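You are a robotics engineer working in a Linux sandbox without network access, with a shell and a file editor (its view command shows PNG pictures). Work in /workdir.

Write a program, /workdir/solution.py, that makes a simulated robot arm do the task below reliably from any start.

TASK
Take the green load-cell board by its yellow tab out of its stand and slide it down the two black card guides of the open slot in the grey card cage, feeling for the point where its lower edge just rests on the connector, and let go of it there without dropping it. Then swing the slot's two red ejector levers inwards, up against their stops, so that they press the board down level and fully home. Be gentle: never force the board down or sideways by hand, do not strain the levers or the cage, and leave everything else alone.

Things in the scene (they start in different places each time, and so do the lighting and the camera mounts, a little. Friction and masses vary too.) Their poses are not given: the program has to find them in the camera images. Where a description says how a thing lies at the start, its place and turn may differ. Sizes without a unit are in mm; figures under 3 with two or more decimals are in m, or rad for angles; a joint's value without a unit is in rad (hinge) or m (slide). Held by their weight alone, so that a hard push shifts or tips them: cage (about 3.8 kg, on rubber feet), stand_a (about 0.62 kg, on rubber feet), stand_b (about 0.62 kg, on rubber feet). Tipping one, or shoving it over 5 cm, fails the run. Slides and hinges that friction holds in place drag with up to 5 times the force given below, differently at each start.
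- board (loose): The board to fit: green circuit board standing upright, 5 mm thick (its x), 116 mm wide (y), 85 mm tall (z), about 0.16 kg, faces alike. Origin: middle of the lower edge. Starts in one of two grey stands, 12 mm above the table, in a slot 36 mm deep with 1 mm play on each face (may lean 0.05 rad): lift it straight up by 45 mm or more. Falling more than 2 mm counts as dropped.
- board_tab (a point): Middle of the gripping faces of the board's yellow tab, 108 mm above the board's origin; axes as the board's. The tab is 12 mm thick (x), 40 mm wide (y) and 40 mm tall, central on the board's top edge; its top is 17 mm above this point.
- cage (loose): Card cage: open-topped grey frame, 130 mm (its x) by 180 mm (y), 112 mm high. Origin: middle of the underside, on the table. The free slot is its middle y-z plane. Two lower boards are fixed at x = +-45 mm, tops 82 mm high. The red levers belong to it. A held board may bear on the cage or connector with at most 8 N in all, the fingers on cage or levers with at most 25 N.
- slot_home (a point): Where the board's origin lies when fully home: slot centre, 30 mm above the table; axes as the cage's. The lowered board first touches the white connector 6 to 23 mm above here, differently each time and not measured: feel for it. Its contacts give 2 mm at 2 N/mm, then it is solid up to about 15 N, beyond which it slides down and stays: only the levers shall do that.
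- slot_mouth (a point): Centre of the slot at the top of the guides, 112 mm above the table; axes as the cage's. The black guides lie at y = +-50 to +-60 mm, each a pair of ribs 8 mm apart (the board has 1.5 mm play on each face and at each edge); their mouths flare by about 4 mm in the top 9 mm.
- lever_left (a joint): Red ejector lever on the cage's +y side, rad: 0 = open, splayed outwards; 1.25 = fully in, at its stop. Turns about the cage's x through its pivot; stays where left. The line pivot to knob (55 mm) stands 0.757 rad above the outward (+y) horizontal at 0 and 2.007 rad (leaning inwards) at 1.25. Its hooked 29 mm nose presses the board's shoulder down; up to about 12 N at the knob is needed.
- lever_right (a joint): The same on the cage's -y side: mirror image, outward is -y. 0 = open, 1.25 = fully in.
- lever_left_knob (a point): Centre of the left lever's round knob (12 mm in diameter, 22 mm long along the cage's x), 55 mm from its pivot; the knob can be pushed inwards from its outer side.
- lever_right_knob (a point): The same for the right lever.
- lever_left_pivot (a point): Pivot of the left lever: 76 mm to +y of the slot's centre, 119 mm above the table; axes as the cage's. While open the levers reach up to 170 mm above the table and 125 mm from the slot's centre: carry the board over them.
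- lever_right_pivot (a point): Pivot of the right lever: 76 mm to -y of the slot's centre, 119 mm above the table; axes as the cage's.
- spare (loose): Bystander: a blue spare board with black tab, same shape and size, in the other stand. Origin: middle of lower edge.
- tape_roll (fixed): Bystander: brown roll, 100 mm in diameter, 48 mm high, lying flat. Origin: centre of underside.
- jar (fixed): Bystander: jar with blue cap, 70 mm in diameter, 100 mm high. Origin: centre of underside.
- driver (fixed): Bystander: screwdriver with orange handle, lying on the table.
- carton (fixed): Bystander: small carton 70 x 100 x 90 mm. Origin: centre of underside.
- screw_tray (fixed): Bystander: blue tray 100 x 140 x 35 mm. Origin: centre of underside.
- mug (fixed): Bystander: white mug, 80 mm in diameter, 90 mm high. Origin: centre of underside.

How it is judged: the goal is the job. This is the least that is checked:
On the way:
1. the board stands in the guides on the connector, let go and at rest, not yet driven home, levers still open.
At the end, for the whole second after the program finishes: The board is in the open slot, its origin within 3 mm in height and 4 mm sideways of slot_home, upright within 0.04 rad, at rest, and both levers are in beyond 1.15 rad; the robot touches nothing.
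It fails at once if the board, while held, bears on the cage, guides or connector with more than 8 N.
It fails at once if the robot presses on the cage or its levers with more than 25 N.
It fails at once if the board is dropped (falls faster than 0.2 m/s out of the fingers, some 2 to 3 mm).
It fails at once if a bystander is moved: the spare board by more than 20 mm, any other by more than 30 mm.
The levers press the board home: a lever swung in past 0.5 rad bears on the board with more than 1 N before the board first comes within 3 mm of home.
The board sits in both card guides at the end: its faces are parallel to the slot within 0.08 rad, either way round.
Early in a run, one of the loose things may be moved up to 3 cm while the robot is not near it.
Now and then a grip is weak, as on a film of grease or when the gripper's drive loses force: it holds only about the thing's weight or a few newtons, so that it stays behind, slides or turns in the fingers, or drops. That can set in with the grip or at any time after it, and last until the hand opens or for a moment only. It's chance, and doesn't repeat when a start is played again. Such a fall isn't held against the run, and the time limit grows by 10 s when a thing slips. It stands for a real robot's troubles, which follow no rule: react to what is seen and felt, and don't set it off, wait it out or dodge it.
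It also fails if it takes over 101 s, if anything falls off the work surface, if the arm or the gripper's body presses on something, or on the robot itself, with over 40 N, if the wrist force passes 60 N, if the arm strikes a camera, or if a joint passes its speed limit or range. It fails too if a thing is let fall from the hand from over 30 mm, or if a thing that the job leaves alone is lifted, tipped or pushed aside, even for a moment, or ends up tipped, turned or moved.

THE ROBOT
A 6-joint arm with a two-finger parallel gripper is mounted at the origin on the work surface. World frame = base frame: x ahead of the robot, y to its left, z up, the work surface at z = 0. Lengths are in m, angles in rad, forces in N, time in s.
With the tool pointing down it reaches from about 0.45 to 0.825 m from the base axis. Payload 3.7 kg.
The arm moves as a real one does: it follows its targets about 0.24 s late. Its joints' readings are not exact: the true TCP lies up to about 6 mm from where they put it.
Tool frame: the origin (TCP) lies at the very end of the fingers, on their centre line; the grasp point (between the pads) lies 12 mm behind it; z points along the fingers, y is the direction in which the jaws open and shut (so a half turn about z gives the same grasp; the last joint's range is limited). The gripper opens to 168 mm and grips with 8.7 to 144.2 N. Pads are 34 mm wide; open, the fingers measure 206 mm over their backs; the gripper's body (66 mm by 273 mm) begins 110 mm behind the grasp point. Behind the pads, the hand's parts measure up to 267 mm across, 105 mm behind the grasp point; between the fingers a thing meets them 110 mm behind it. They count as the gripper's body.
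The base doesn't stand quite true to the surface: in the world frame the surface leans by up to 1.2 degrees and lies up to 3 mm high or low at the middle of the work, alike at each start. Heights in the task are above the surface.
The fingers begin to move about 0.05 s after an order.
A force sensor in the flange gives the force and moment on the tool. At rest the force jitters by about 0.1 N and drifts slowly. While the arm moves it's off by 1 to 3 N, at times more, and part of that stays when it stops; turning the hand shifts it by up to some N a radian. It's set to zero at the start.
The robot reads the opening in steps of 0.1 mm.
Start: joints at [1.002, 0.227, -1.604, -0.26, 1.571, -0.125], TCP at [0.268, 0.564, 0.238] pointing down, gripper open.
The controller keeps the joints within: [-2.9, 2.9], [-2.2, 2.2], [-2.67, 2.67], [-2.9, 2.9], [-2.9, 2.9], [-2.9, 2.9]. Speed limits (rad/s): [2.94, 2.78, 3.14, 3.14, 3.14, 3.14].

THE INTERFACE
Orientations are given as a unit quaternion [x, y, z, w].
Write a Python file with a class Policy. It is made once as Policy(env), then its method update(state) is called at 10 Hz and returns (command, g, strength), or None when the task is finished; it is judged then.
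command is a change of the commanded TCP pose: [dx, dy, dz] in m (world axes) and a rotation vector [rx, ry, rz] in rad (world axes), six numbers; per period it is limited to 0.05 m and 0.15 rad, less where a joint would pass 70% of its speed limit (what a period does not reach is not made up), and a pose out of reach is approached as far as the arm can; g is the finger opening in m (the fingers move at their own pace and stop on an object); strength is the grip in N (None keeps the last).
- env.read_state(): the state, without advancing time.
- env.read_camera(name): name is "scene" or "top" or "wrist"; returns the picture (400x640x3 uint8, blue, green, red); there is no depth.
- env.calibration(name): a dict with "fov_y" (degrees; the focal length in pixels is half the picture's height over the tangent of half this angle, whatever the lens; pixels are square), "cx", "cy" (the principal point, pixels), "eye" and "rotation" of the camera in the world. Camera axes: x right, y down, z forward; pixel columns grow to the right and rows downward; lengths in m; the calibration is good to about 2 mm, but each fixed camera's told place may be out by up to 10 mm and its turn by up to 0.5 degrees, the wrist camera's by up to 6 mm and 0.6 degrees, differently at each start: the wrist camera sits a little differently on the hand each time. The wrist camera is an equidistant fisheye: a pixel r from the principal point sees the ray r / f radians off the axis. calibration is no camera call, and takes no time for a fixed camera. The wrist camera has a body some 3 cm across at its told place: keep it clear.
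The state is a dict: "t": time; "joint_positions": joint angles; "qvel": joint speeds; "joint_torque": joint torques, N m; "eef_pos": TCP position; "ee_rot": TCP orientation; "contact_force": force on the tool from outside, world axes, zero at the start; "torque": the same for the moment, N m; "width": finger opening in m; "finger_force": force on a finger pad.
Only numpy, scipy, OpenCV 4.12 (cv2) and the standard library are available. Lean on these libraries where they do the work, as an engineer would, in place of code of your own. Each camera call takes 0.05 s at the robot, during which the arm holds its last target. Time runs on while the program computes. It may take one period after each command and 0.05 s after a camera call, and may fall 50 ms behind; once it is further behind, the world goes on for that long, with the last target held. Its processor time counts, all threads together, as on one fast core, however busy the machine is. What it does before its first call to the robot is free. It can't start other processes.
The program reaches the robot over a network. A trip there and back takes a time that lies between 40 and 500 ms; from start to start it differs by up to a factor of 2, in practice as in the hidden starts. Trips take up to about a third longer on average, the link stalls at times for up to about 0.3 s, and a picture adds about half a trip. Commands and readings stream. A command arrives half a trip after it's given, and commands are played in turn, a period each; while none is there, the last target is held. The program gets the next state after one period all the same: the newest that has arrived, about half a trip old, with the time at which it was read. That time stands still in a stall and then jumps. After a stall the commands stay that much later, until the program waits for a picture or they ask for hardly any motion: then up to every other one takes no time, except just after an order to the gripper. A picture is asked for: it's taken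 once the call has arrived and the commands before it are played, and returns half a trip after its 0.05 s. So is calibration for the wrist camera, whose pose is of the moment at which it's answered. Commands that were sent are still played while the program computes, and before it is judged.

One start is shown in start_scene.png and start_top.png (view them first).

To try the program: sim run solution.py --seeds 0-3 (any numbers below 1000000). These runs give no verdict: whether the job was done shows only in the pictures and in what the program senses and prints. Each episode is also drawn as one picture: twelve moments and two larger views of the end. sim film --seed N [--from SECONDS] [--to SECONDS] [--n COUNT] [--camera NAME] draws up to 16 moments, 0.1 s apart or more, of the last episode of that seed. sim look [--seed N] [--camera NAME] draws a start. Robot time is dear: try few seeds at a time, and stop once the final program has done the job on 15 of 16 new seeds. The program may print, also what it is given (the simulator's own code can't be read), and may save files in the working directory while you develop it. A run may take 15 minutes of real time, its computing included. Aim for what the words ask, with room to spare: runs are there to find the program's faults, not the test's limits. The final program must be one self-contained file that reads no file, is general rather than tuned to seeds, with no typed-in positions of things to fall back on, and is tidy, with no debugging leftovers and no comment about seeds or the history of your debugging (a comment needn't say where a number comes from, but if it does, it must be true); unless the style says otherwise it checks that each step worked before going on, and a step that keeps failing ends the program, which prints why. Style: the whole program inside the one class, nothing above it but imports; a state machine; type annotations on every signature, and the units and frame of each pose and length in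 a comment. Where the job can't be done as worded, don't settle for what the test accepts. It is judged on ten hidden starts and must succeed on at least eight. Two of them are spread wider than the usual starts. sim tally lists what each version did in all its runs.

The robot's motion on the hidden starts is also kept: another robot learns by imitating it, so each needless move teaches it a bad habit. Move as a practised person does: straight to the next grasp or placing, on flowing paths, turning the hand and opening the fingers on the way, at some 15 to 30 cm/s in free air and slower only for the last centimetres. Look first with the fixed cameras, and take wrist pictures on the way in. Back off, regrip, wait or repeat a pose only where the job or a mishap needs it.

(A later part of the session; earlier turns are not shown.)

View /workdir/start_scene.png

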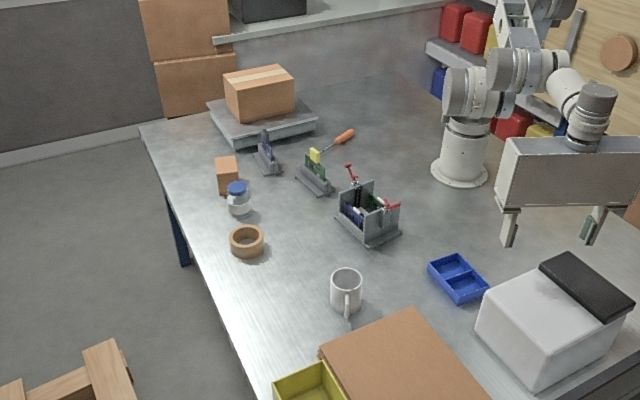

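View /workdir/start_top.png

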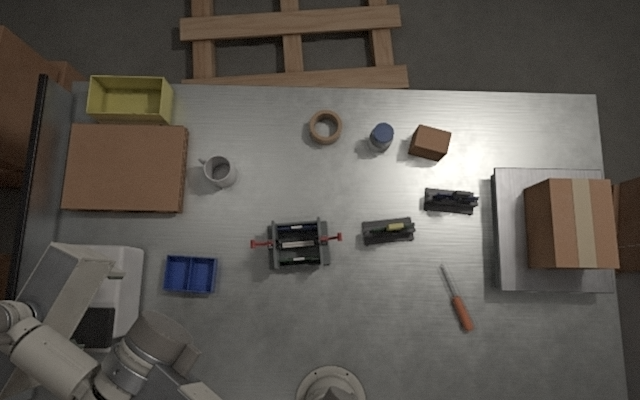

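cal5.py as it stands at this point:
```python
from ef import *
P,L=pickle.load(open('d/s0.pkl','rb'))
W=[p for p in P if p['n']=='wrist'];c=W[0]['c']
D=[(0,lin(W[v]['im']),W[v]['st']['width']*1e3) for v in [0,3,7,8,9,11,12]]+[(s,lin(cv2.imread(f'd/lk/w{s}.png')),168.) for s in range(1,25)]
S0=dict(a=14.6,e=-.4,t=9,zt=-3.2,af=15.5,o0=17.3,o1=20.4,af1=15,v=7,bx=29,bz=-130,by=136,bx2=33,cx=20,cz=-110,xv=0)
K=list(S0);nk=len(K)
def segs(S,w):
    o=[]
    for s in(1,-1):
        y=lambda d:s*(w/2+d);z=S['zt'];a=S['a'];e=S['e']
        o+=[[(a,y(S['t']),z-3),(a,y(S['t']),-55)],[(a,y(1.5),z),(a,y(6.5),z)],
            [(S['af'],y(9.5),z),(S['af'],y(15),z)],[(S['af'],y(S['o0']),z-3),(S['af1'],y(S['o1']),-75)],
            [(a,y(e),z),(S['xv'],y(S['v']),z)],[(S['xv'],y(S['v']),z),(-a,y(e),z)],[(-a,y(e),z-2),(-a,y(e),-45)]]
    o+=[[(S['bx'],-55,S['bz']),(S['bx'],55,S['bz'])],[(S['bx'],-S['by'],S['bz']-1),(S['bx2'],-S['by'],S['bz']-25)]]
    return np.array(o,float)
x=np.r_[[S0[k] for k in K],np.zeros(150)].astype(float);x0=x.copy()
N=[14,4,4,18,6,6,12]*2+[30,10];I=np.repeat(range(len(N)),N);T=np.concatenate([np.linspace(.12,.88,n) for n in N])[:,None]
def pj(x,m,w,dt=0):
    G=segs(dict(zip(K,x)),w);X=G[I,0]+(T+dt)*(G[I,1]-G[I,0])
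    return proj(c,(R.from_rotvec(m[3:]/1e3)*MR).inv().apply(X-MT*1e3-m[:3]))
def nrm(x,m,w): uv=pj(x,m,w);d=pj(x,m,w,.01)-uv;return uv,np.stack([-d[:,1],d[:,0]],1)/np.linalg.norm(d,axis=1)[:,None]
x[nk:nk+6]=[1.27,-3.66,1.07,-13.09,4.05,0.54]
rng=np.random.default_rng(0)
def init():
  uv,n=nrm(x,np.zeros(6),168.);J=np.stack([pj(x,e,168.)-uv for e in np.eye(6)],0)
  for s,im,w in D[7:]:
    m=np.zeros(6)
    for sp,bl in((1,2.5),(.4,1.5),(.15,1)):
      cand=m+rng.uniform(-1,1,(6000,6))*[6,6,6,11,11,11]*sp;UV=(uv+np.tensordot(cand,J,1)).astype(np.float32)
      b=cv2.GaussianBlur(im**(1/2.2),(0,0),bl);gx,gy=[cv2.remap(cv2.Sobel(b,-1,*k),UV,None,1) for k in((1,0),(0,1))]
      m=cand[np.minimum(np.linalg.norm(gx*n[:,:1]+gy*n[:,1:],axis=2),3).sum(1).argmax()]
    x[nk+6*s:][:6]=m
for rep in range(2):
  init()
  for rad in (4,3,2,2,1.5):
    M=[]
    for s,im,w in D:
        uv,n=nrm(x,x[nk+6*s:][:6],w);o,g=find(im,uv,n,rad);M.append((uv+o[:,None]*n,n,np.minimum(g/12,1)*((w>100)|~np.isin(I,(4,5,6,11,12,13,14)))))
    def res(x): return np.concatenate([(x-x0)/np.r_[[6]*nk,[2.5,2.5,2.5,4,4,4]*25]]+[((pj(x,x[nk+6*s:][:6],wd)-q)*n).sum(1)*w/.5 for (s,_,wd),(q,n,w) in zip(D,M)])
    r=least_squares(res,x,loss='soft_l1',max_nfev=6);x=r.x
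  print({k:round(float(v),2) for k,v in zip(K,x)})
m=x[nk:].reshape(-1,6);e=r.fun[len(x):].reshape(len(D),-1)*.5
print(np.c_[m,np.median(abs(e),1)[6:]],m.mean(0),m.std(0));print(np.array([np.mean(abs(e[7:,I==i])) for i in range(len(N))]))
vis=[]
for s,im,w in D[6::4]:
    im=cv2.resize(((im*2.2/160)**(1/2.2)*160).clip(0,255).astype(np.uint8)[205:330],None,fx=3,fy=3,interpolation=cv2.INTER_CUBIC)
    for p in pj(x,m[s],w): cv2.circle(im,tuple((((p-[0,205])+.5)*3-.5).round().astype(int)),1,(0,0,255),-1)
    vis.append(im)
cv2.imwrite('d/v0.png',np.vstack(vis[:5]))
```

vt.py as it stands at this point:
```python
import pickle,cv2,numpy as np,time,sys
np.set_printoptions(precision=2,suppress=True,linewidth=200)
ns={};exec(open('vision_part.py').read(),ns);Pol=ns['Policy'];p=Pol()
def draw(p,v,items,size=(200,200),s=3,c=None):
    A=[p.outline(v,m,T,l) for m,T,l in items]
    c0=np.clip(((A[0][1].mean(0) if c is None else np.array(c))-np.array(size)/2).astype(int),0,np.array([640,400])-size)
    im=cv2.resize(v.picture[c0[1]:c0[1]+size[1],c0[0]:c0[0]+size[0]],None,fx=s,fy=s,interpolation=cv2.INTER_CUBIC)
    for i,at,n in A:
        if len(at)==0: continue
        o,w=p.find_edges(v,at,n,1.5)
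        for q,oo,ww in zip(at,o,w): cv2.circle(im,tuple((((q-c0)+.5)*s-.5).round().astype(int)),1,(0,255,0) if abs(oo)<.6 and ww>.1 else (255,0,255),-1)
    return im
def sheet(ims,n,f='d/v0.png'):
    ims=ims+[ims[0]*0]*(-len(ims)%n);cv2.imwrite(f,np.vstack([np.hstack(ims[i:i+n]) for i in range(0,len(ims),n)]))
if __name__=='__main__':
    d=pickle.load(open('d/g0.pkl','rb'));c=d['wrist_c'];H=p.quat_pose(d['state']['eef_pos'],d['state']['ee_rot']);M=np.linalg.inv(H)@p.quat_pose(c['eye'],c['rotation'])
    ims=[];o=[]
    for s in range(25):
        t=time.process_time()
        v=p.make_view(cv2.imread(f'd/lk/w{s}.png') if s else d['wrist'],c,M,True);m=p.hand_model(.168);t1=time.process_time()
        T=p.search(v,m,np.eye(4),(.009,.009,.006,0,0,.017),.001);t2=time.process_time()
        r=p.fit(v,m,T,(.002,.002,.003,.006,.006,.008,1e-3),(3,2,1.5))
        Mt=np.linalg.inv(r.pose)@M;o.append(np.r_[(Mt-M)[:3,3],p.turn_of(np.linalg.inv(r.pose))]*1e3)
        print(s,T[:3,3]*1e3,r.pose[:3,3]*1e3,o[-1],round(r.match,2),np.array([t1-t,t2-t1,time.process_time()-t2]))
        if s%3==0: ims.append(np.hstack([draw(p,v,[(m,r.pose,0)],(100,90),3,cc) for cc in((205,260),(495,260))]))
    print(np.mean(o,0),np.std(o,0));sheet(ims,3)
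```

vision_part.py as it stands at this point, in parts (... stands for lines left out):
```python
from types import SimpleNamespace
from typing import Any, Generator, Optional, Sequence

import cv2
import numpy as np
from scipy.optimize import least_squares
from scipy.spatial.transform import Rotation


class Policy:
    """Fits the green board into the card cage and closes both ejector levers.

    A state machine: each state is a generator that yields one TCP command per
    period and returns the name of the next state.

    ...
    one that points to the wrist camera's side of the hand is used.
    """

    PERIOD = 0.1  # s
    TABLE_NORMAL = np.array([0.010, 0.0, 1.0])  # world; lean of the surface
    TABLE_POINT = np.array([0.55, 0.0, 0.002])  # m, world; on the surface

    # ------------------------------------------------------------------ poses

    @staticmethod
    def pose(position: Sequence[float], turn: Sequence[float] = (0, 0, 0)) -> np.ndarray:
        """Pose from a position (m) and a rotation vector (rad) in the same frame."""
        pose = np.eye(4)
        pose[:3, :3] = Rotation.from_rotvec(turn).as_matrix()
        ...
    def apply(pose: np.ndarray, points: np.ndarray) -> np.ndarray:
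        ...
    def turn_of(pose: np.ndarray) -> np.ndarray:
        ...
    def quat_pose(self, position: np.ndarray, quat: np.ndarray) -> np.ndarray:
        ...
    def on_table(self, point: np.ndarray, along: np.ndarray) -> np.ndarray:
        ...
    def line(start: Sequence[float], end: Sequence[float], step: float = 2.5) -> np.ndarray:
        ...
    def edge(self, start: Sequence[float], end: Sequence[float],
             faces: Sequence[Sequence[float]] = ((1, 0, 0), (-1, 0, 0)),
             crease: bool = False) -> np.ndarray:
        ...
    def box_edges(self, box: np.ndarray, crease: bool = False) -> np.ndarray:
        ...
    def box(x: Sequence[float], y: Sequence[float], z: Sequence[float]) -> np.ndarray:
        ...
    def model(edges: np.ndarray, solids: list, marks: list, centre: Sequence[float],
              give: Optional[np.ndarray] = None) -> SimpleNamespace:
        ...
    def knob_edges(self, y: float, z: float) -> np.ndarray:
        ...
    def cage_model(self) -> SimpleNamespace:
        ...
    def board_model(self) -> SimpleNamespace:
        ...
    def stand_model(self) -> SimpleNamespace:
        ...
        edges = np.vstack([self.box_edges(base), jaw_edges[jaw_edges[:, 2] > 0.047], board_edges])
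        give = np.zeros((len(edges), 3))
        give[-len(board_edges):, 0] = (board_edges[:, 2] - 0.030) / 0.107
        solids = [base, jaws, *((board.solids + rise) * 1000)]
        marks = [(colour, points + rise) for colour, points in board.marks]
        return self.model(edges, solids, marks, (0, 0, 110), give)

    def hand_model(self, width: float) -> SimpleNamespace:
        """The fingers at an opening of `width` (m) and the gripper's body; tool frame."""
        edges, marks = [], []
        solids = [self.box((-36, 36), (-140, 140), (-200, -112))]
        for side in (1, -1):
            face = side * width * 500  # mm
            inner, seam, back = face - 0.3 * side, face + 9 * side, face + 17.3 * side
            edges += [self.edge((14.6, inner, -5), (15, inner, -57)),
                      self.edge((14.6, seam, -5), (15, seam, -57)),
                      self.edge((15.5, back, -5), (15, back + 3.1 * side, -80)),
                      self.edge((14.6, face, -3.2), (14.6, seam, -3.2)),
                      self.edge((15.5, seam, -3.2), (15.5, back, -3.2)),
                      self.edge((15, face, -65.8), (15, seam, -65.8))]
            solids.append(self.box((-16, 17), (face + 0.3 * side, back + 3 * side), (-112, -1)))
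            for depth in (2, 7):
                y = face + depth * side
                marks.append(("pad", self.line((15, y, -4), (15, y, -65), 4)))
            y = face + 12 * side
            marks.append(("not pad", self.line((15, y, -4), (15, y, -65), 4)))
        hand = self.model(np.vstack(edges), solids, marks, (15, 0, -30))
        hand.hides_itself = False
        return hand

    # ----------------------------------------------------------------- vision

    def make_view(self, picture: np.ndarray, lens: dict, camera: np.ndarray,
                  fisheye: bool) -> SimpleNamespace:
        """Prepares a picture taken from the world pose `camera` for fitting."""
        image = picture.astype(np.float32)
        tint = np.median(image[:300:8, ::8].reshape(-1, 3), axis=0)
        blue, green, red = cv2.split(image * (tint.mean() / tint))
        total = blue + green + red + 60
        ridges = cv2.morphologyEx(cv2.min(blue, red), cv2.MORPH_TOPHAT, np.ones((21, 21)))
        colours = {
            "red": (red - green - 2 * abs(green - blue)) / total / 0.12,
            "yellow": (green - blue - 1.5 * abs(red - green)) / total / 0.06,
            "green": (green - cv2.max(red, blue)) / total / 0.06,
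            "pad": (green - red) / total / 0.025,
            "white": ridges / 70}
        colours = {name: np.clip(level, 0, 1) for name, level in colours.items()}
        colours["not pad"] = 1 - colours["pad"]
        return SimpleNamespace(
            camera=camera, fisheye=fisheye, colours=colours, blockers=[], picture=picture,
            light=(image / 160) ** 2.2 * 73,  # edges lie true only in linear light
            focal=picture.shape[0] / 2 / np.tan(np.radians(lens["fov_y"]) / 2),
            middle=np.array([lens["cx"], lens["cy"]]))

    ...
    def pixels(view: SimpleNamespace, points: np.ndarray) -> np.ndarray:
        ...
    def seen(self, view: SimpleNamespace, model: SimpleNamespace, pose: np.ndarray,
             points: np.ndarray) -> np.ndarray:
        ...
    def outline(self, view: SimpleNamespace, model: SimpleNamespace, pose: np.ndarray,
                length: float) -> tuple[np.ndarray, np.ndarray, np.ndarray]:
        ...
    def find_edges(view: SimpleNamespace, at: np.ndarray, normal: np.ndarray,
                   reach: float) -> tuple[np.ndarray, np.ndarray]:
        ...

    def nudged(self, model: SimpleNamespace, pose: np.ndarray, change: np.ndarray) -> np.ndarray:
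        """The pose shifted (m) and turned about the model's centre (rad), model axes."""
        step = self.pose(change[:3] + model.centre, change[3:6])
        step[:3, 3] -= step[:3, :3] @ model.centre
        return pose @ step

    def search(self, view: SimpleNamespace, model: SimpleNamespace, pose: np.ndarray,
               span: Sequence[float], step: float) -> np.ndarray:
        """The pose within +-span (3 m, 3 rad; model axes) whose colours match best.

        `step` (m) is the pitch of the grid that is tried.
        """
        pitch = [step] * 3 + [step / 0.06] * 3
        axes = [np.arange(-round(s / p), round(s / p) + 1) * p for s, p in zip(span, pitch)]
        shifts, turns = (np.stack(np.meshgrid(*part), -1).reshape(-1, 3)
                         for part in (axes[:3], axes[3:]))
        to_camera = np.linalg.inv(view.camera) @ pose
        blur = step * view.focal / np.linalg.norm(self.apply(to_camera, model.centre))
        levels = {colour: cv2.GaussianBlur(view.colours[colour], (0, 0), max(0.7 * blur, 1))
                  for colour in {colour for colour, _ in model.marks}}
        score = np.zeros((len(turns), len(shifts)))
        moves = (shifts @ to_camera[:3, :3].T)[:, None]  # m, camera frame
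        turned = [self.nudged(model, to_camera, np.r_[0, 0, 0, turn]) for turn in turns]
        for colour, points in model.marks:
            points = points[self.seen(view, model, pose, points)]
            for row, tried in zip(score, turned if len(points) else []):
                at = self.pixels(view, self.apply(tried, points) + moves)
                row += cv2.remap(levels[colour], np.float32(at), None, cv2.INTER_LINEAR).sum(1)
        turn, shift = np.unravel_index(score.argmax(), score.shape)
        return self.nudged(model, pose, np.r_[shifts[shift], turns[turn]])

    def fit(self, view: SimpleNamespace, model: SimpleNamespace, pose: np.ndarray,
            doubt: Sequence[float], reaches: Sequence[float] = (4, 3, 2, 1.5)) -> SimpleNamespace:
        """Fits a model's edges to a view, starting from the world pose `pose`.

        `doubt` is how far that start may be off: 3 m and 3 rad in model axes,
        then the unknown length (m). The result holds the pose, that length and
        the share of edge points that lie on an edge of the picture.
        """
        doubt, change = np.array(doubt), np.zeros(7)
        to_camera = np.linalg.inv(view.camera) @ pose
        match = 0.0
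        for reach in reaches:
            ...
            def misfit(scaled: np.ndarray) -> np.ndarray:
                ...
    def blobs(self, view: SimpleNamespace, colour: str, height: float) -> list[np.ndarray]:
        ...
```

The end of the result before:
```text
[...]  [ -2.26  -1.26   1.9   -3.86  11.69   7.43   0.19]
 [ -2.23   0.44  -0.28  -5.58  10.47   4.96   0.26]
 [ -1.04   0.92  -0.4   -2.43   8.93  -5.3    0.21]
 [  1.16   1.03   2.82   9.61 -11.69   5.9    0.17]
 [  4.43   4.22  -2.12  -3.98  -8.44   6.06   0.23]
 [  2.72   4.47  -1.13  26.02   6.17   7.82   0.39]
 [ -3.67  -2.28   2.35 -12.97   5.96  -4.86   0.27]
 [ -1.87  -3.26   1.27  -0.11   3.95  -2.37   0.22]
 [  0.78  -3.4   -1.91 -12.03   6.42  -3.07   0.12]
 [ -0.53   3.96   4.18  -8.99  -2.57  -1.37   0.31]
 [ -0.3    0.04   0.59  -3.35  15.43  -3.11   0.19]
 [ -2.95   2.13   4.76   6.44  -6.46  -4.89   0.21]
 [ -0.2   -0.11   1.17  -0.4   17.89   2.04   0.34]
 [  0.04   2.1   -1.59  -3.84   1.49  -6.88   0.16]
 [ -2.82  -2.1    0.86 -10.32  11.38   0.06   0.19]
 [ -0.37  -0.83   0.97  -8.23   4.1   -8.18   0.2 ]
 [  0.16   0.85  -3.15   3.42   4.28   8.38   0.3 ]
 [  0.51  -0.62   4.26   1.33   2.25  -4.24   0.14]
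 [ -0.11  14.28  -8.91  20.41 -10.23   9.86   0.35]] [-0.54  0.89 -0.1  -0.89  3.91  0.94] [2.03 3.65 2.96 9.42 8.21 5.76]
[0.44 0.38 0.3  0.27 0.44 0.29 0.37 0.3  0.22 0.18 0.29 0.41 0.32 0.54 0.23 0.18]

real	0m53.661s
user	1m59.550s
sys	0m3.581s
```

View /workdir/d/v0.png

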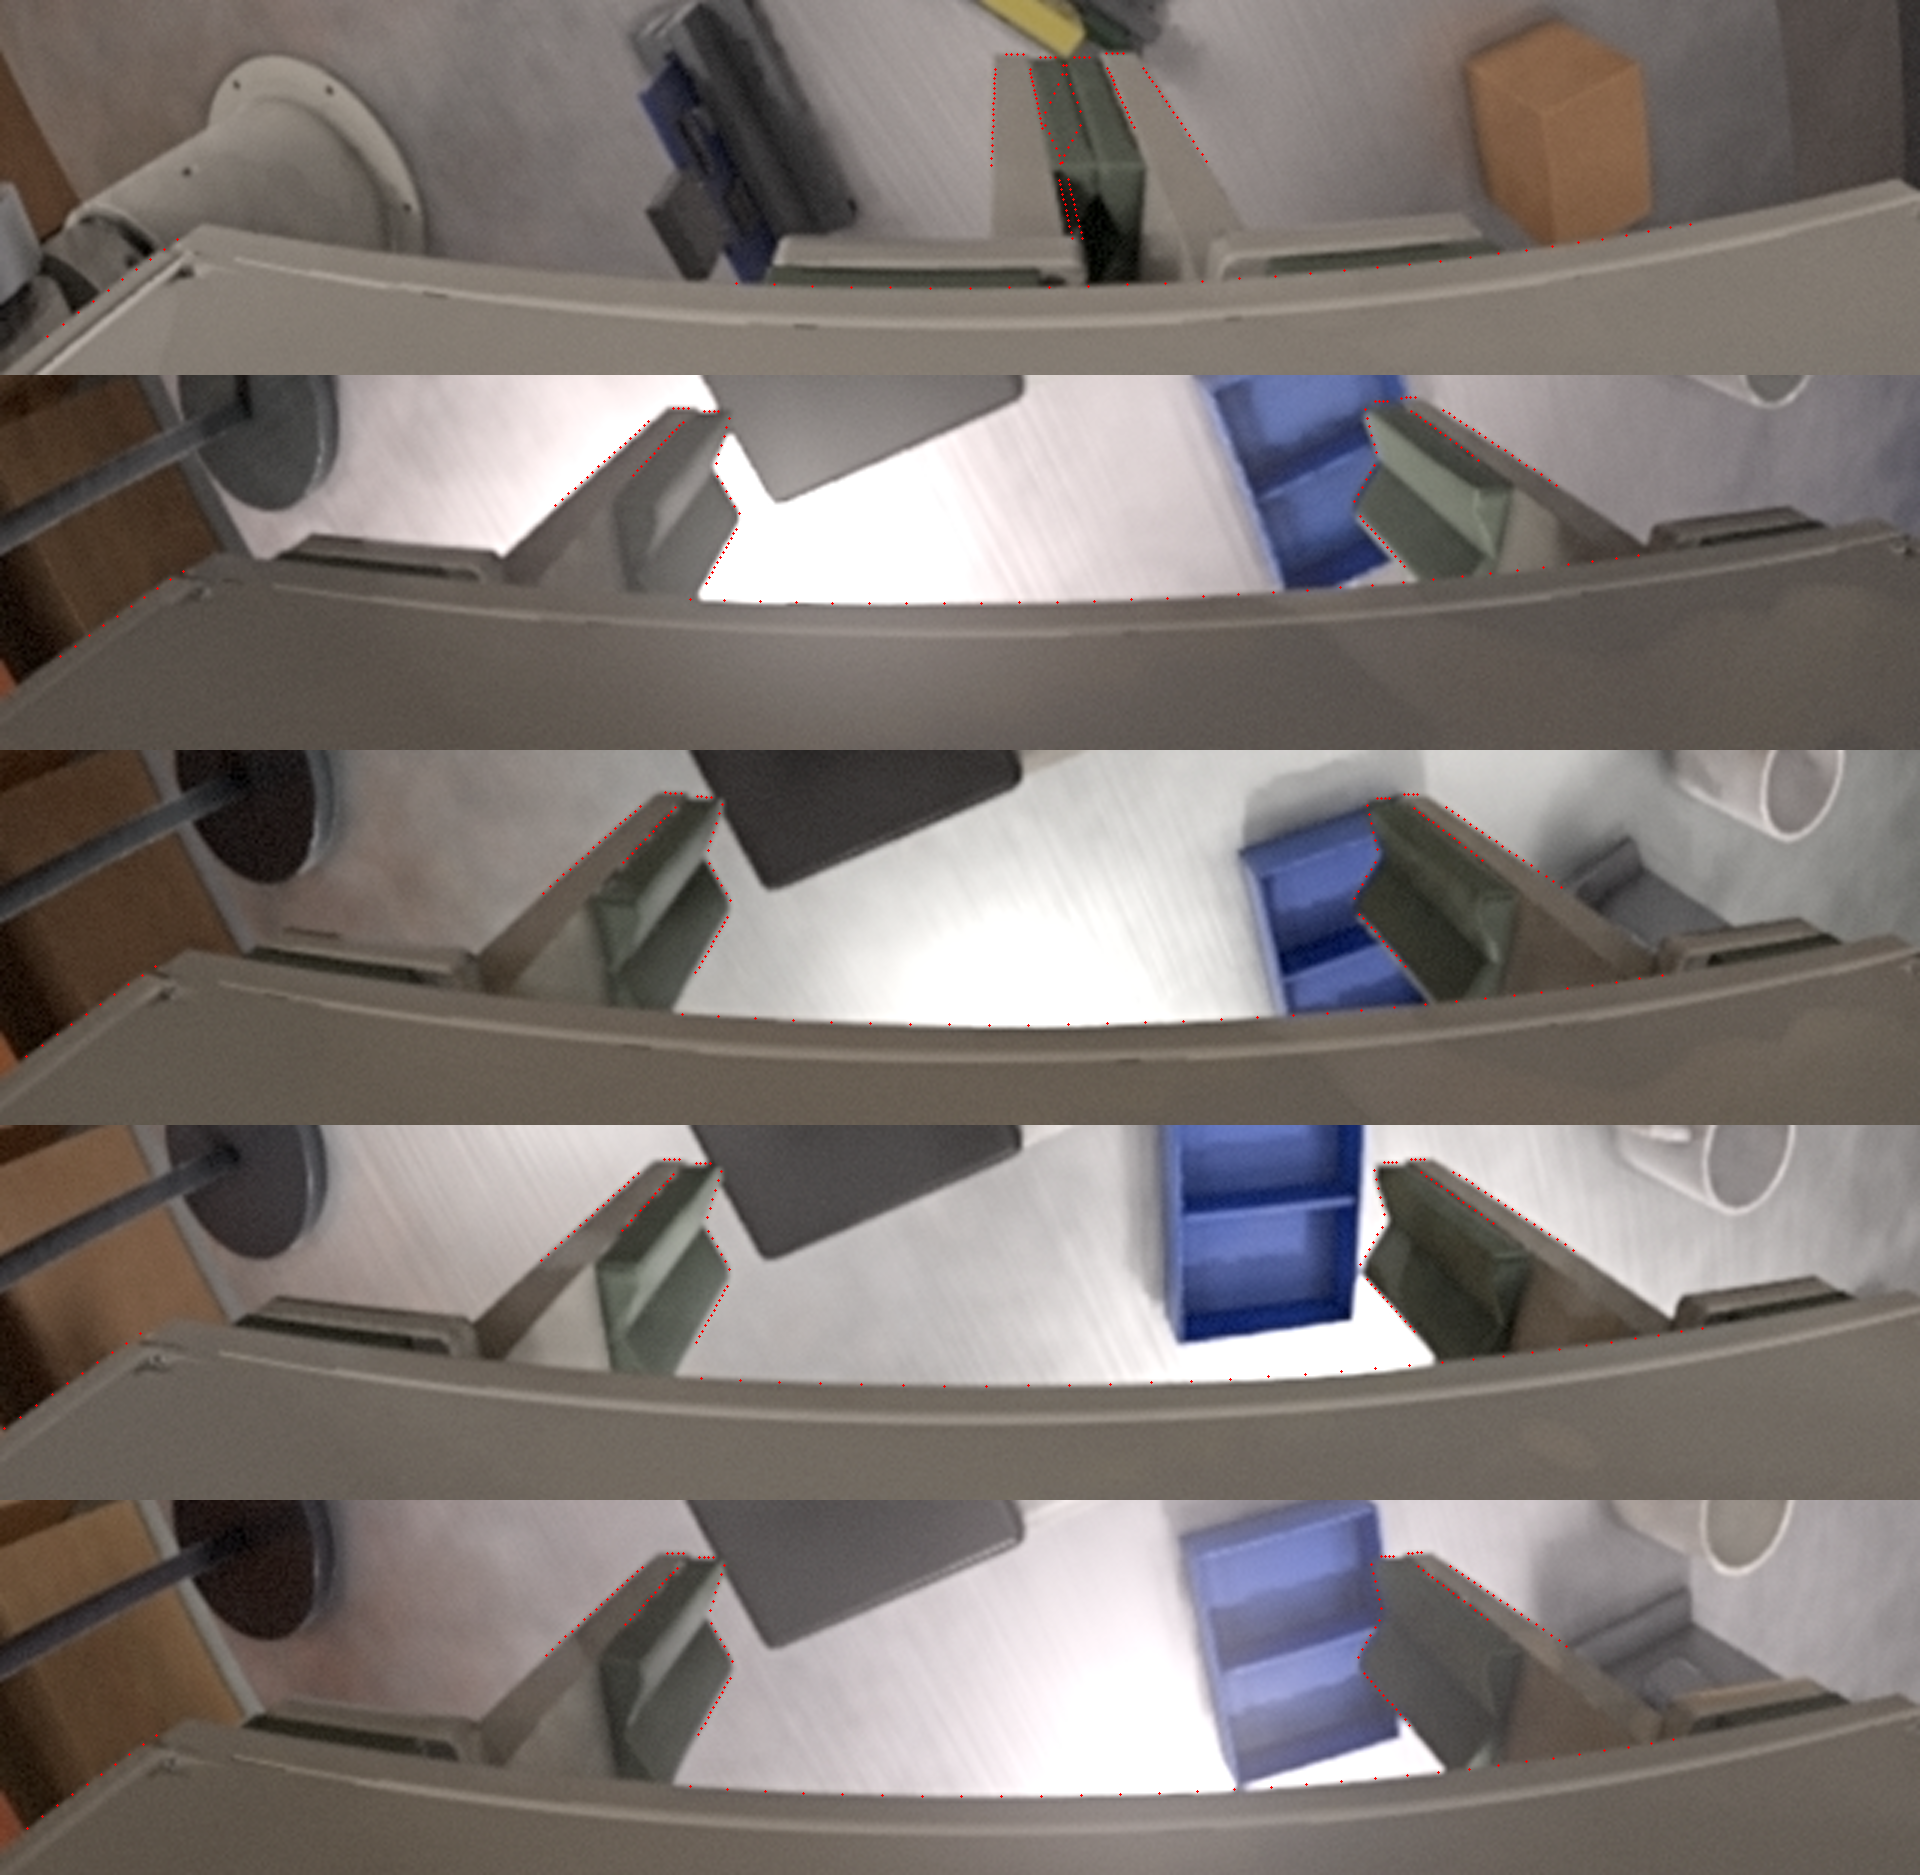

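```bash
cd /workdir; sed -i "s/-S\['by'\]/-136.5/g; s/S\['bx2'\]/S['bx']/; s/^for s,im,w in D\[6::4\]/for s,im,w in [D[6+k] for k in (24,11,2,15,4)]/" cal5.py; OMP_NUM_THREADS=1 OPENBLAS_NUM_THREADS=1 python3 cal5.py
```

View /workdir/d/v0.png

```text
{'a': 15.07, 'e': -1.23, 't': 9.1, 'zt': -2.62, 'af': 16.01, 'o0': 17.26, 'o1': 20.22, 'af1': 14.85, 'v': 5.13, 'bx': 29.84, 'bz': -130.86, 'by': 136.0, 'bx2': 33.0, 'cx': 20.0, 'cz': -110.0, 'xv': -1.22}
{'a': 15.03, 'e': -1.24, 't': 9.13, 'zt': -3.27, 'af': 16.0, 'o0': 17.19, 'o1': 20.25, 'af1': 14.85, 'v': 5.1, 'bx': 30.09, 'bz': -131.81, 'by': 136.0, 'bx2': 33.0, 'cx': 20.0, 'cz': -110.0, 'xv': -1.22}
[[ -0.01  -4.39  -0.31 -16.09  13.03  -0.4    0.05]
 [  4.89   4.75   3.72  -0.78 -17.07   5.91   0.23]
 [  1.51  -0.47  -2.73   2.93  10.03  -2.98   0.17]
 [ -3.41  -0.14  -0.2   -2.79  14.65   0.92   0.24]
 [ -4.75   0.65  -6.55  -4.34  15.63  10.79   0.24]
 [ -5.82  -2.31   0.82   1.99   0.34  -9.25   0.3 ]
 [ -2.75  -0.8    1.86  -1.7   14.46   7.75   0.2 ]
 [ -3.82   1.93  -0.96  -0.05  19.09   7.07   0.21]
 [ -1.64   1.98  -0.58   1.53  12.32  -3.88   0.26]
 [  2.83  -0.65   3.13   3.95 -20.49   2.72   0.19]
 [  4.96   4.75  -1.43  -1.8  -11.12   6.63   0.24]
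 [  1.26  -1.52  -3.79   1.75  13.86   1.     0.27]
 [ -4.76   1.43   1.5    1.18  12.68   0.2    0.24]
 [ -1.99  -2.15   0.98   3.83   5.13  -0.28   0.24]
 [  2.17  -1.29  -2.63  -6.73   1.01   3.17   0.2 ]
 [ -4.78   5.08   0.95  -3.83  20.72  -0.83   0.18]
 [ -0.     1.16   1.08   1.06  13.96  -1.59   0.15]
 [ -6.44   1.34   1.59   3.88  13.06  -5.8    0.21]
 [  0.32   0.8    1.9    2.93  15.06   3.07   0.3 ]
 [ -0.39   2.51  -1.53  -1.98   3.77  -6.62   0.21]
 [ -3.97  -1.45   0.17  -7.67  17.75   0.91   0.18]
 [  2.1   -0.9   -0.44   3.63 -11.96 -20.17   0.23]
 [  1.59  -3.     0.34  -2.1   -0.7  -12.28   0.39]
 [ -1.69   0.06   2.08   3.32  15.02  -3.14   0.14]
 [ -3.01   4.14  -3.57   1.78   0.18 -22.62   0.39]] [-1.1   0.46 -0.18 -0.64  6.82 -1.59] [ 3.18  2.45  2.31  4.52 11.36  7.85]
[0.45 0.38 0.39 0.25 0.38 0.34 0.37 0.3  0.17 0.14 0.26 0.37 0.28 0.42 0.28 0.3 ]
```

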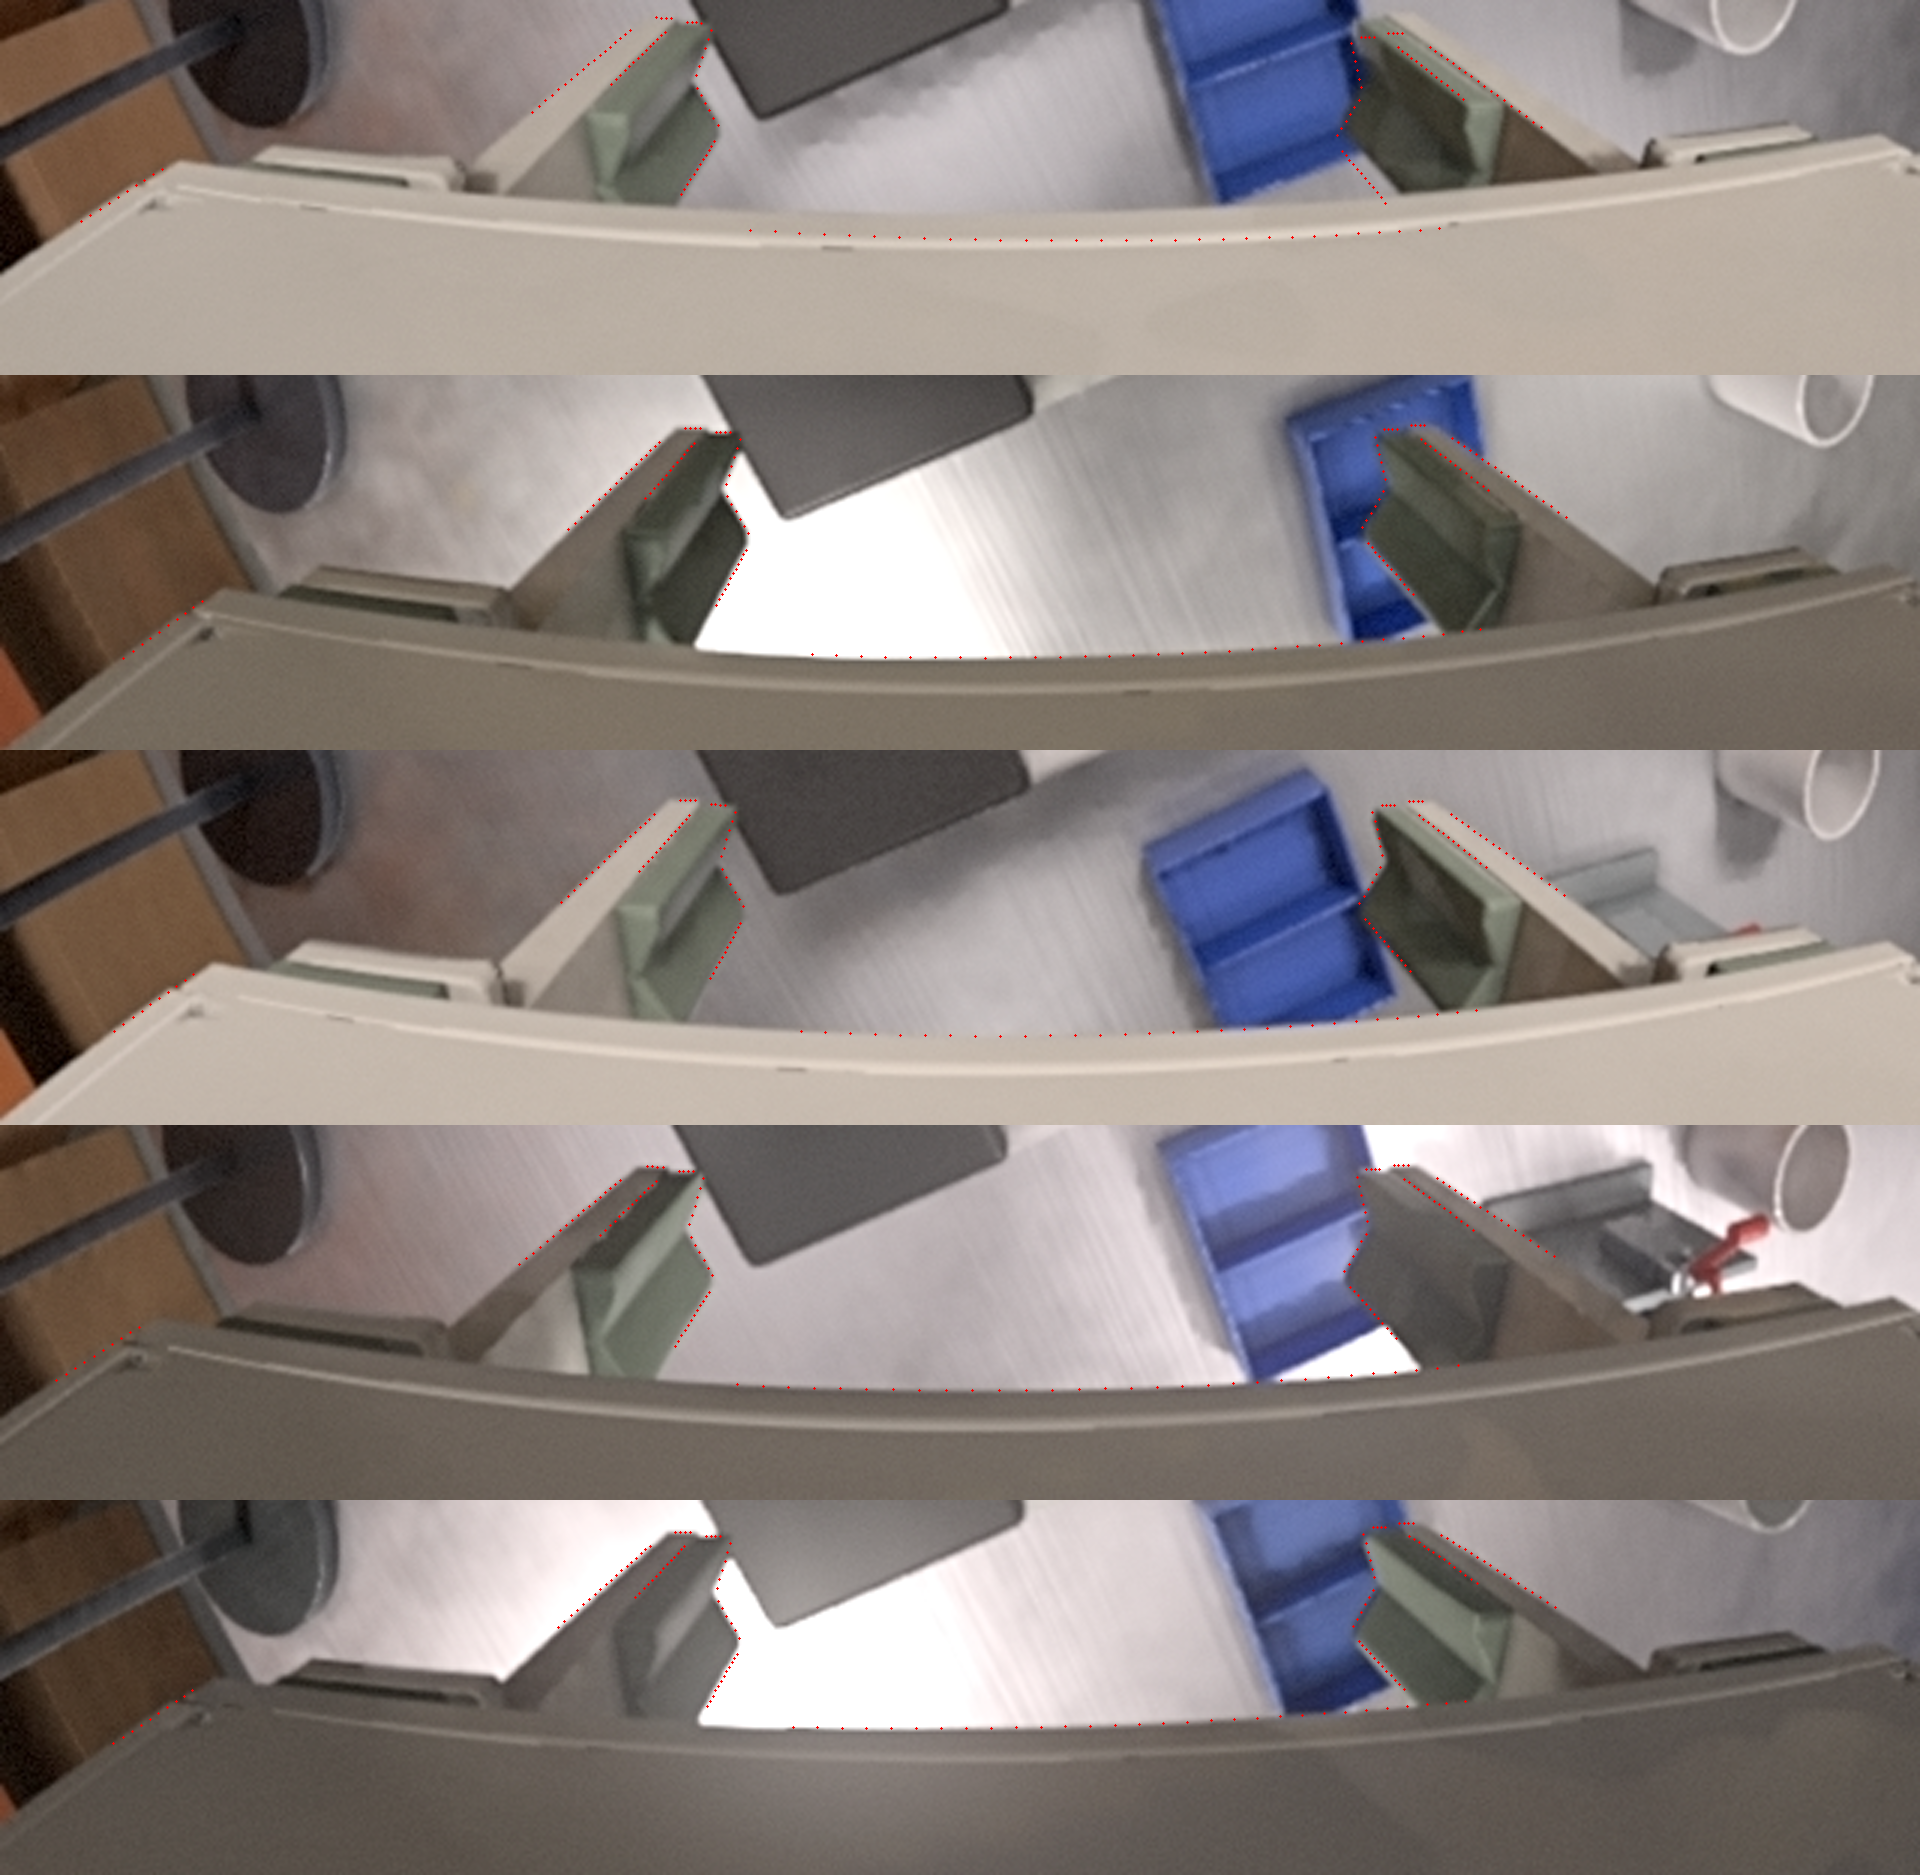

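```bash
cd /workdir; python3 - <<'E'
s=open('vision_part.py').read()
a=s.index('    def hand_model');b=s.index('    # ----------------------------------------------------------------- vision')
s=s[:a]+'''    def hand_model(self, width: float) -> SimpleNamespace:
        """The fingers at an opening of `width` (m) and the gripper's body; tool frame."""
        edges = []
        solids = [self.box((-33, 33), (-140, 140), (-200, -128))]
        for side in (1, -1):
            face, groove, seam, back, root = side * (width * 500 + np.array([-1.2, 5.1, 9.1, 17.2, 20.2]))
            edges += [self.edge((15, seam, -6), (15, seam, -55)),
                      self.edge((16, back, -6), (15, root, -75)),
                      self.edge((15, face, -3.3), (15, seam, -3.3)),
                      self.edge((16, seam, -3.3), (16, back, -3.3)),
                      self.edge((15, face, -3.3), (-1.2, groove, -3.3)),
                      self.edge((-1.2, groove, -3.3), (-15, face, -3.3)),
                      self.edge((-15, face, -5), (-15, face, -40))]
            solids.append(self.box((-16, 16.5), (face + side, root), (-128, -3)))
        hand = self.model(np.vstack(edges), solids, [], (0, 0, -20))
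        hand.hides_itself = False
        return hand

'''+s[b:]
s=s.replace('''            "pad": (green - red) / total / 0.025,\n''','').replace('''        colours["not pad"] = 1 - colours["pad"]\n''','''        smooth = cv2.GaussianBlur(image, (0, 0), 0.8)
        right, down = (cv2.Sobel(smooth, -1, *order) / 8 for order in ((1, 0), (0, 1)))
        mean = np.full((1, 3), 1 / 3)
        xx, xy, yy = (cv2.transform(a * b, mean) for a, b in ((right, right), (right, down), (down, down)))
        grain = cv2.merge([part / (xx + yy + 30) for part in (xx, xy, yy)])  # edge directions
''').replace("colours=colours, blockers","colours=colours, grain=grain, blockers")
a=s.index('    def search');b=s.index('    def fit(')
s=s[:a]+'''    def search(self, view: SimpleNamespace, model: SimpleNamespace, pose: np.ndarray,
               span: Sequence[float]) -> np.ndarray:
        """The pose within +-span (3 m, 3 rad; model axes) that best matches a view.

        Scores the model's colours and edge directions, from coarse to fine.
        """
        for shrink in (1, 0.3, 0.1):
            reach = np.array(span) * shrink
            to_camera = np.linalg.inv(view.camera) @ pose
            probes = [self.nudged(model, to_camera, step) for step in np.diag(reach)]
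            index, _, normal = self.outline(view, model, pose, 0)
            index, normal = index[::2], normal[::2]
            groups = [(view.grain, model.edges[index, :3], normal[:, [0, 0, 1]] * normal[:, [0, 1, 1]] * (1, 2, 1))]
            for colour, points in model.marks:
                points = points[self.seen(view, model, pose, points)]
                groups.append((view.colours[colour], points, np.full((len(points), 1), 2)))
            score, blur, blurred = np.zeros(len(self.scatter)), None, {}
            for level, points, weight in groups:
                if len(points) == 0:
                    continue
                at = self.pixels(view, self.apply(to_camera, points))
                flow = np.array([self.pixels(view, self.apply(p, points)) - at for p in probes])
                blur = blur or max(0.7, 0.07 * np.linalg.norm(flow, axis=2).mean(1).max())
                if id(level) not in blurred:
                    blurred[id(level)] = cv2.GaussianBlur(level, (0, 0), blur)
                tried = np.float32(at) + np.tensordot(self.scatter, np.float32(flow), 1)
                values = cv2.remap(blurred[id(level)], tried, None, cv2.INTER_LINEAR)
                score += values.reshape(len(score), -1) @ np.float32(weight).ravel()
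            pose = self.nudged(model, pose, self.scatter[score.argmax()] * reach)
        return pose

'''+s[b:]
s=s.replace("from scipy.spatial.transform import Rotation\n","from scipy.spatial.transform import Rotation\nfrom scipy.stats import qmc\n")
s=s.replace("    # ------------------------------------------------------------------ poses","    scatter = np.float32(2 * qmc.Sobol(6, scramble=False).random(4096) - 1)\n\n    # ------------------------------------------------------------------ poses")
open('vision_part.py','w').write(s)
E
sed -i 's/(.009,.009,.006,0,0,.017),.001)/(.009,.009,.007,0,0,.012))/; s/(.002,.002,.003,.006,.006,.008,1e-3)/(.002,.002,.002,.002,.002,.004,1e-3)/' vt.py; OMP_NUM_THREADS=1 OPENBLAS_NUM_THREADS=1 python3 vt.py
```

View /workdir/d/v0.png

```text
0 [-2.52  0.31 -1.67] [-2.67  0.62 -1.02] [ 2.68 -0.02  0.97 -0.06  0.6   6.83] 0.66 [0.04 0.04 0.04]
1 [-2.05 -4.62 -0.49] [-2.14 -4.63  0.43] [ 0.17  5.17 -1.25 -0.63  9.49  7.82] 0.82 [0.04 0.03 0.03]
2 [-3.29  1.24  0.85] [-3.63  0.94  1.49] [ 2.37 -1.2  -1.97  0.55  5.26 -4.25] 0.82 [0.04 0.04 0.05]
3 [ 1.26  0.12 -2.43] [ 0.8  -0.15 -1.32] [-3.1  -0.71  0.52 -4.79 10.67  2.17] 0.76 [0.04 0.04 0.05]
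4 [ 1.86 -0.84  4.33] [ 1.77 -0.87  5.18] [-1.85  1.8  -5.29 -1.23  1.6  14.14] 0.79 [0.04 0.03 0.03]
5 [5.01 0.42 2.53] [4.74 1.13 3.7 ] [-6.95 -1.41 -4.47 -0.32  9.58 -2.64] 0.73 [0.04 0.04 0.05]
6 [ 0.33  1.33 -5.5 ] [-0.2   0.95 -3.06] [-1.7  -0.73  2.29 -2.95  9.72 10.03] 0.73 [0.04 0.04 0.05]
7 [ 0.43 -1.51 -2.26] [-0.25 -1.54 -0.71] [-3.2   2.24 -0.69  0.23 16.32  7.61] 0.64 [0.04 0.04 0.05]
8 [-0.72 -1.75 -2.05] [-1.06 -1.99 -0.52] [-0.57  1.68 -0.1   0.33  7.03 -4.41] 0.8 [0.04 0.03 0.03]
9 [ 1.25  1.57 -1.25] [ 1.13  1.86 -0.49] [-1.76 -1.66  0.23  0.32  3.05  1.5 ] 0.79 [0.03 0.03 0.03]
10 [-3.   -4.22  3.28] [-2.99 -4.44  3.93] [ 0.95  3.94 -4.7  -4.82  9.57  6.5 ] 0.79 [0.03 0.03 0.03]
11 [-3.93  2.18  1.22] [-3.94  1.91  2.23] [ 3.7  -1.45 -2.38  1.57  1.2   1.25] 0.86 [0.03 0.03 0.03]
12 [ 2.48 -1.47 -4.22] [ 2.04 -1.12 -2.83] [-4.1   0.26  2.13 -3.43  9.29 -1.37] 0.73 [0.03 0.03 0.03]
13 [ 1.04  2.49 -3.02] [ 1.12  3.03 -2.02] [-0.99 -3.13  2.09  0.23 -0.81 -1.75] 0.78 [0.03 0.03 0.03]
14 [-2.16  0.69 -0.53] [-2.19  0.43  0.79] [ 1.32 -1.13 -1.07 -3.16  3.93  0.02] 0.74 [0.03 0.03 0.03]
15 [ 0.97 -6.13 -3.5 ] [ 0.18 -5.82 -2.57] [ -5.4    2.42   0.83 -13.83  23.53  -4.4 ] 0.79 [0.03 0.04 0.03]
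16 [-2.67 -0.95 -3.44] [-3.01 -1.12 -2.25] [ 0.77  0.9   1.36 -0.4  10.09 -1.55] 0.75 [0.03 0.03 0.03]
17 [ 4.22 -1.3  -5.09] [ 3.53 -0.73 -3.27] [-6.38  0.1   2.26  0.38 12.26 -8.66] 0.77 [0.03 0.03 0.03]
18 [-3.01 -0.03 -4.49] [-3.56  0.03 -3.45] [ 1.87  0.35  2.72 -0.41  8.25  5.29] 0.63 [0.03 0.03 0.03]
19 [-0.58 -3.65  0.61] [-0.45 -3.59  1.57] [ 0.39  2.7  -1.53 -2.03 -0.15 -5.09] 0.73 [0.03 0.03 0.03]
20 [ 0.52 -0.37 -3.12] [ 0.19 -0.16 -1.58] [-3.14 -1.65  0.62 -8.38 13.51  0.39] 0.86 [0.03 0.03 0.03]
21 [-0.18 -0.68  2.96] [-0.31 -0.18  2.07] [ -0.12   3.15  -2.5   19.86   0.5  -16.75] 0.73 [0.03 0.03 0.03]
22 [-3.94 -0.39  4.62] [-4.1 -0.1  5.6] [  4.35   0.34  -5.52   7.96  -2.65 -17.04] 0.82 [0.03 0.03 0.03]
23 [-0.96  0.73 -5.47] [-1.4   0.65 -4.18] [-1.15 -1.16  3.21 -0.3  11.26 -5.05] 0.65 [0.03 0.03 0.03]
24 [ 2.49 -7.25  7.46] [ 2.27 -8.07 10.37] [ -2.44   7.74 -10.41   0.74   0.38  -5.87] 0.58 [0.03 0.03 0.03]
[-0.97  0.74 -0.91 -0.58  6.94 -0.61] [2.91 2.43 3.17 5.65 6.09 7.32]
```

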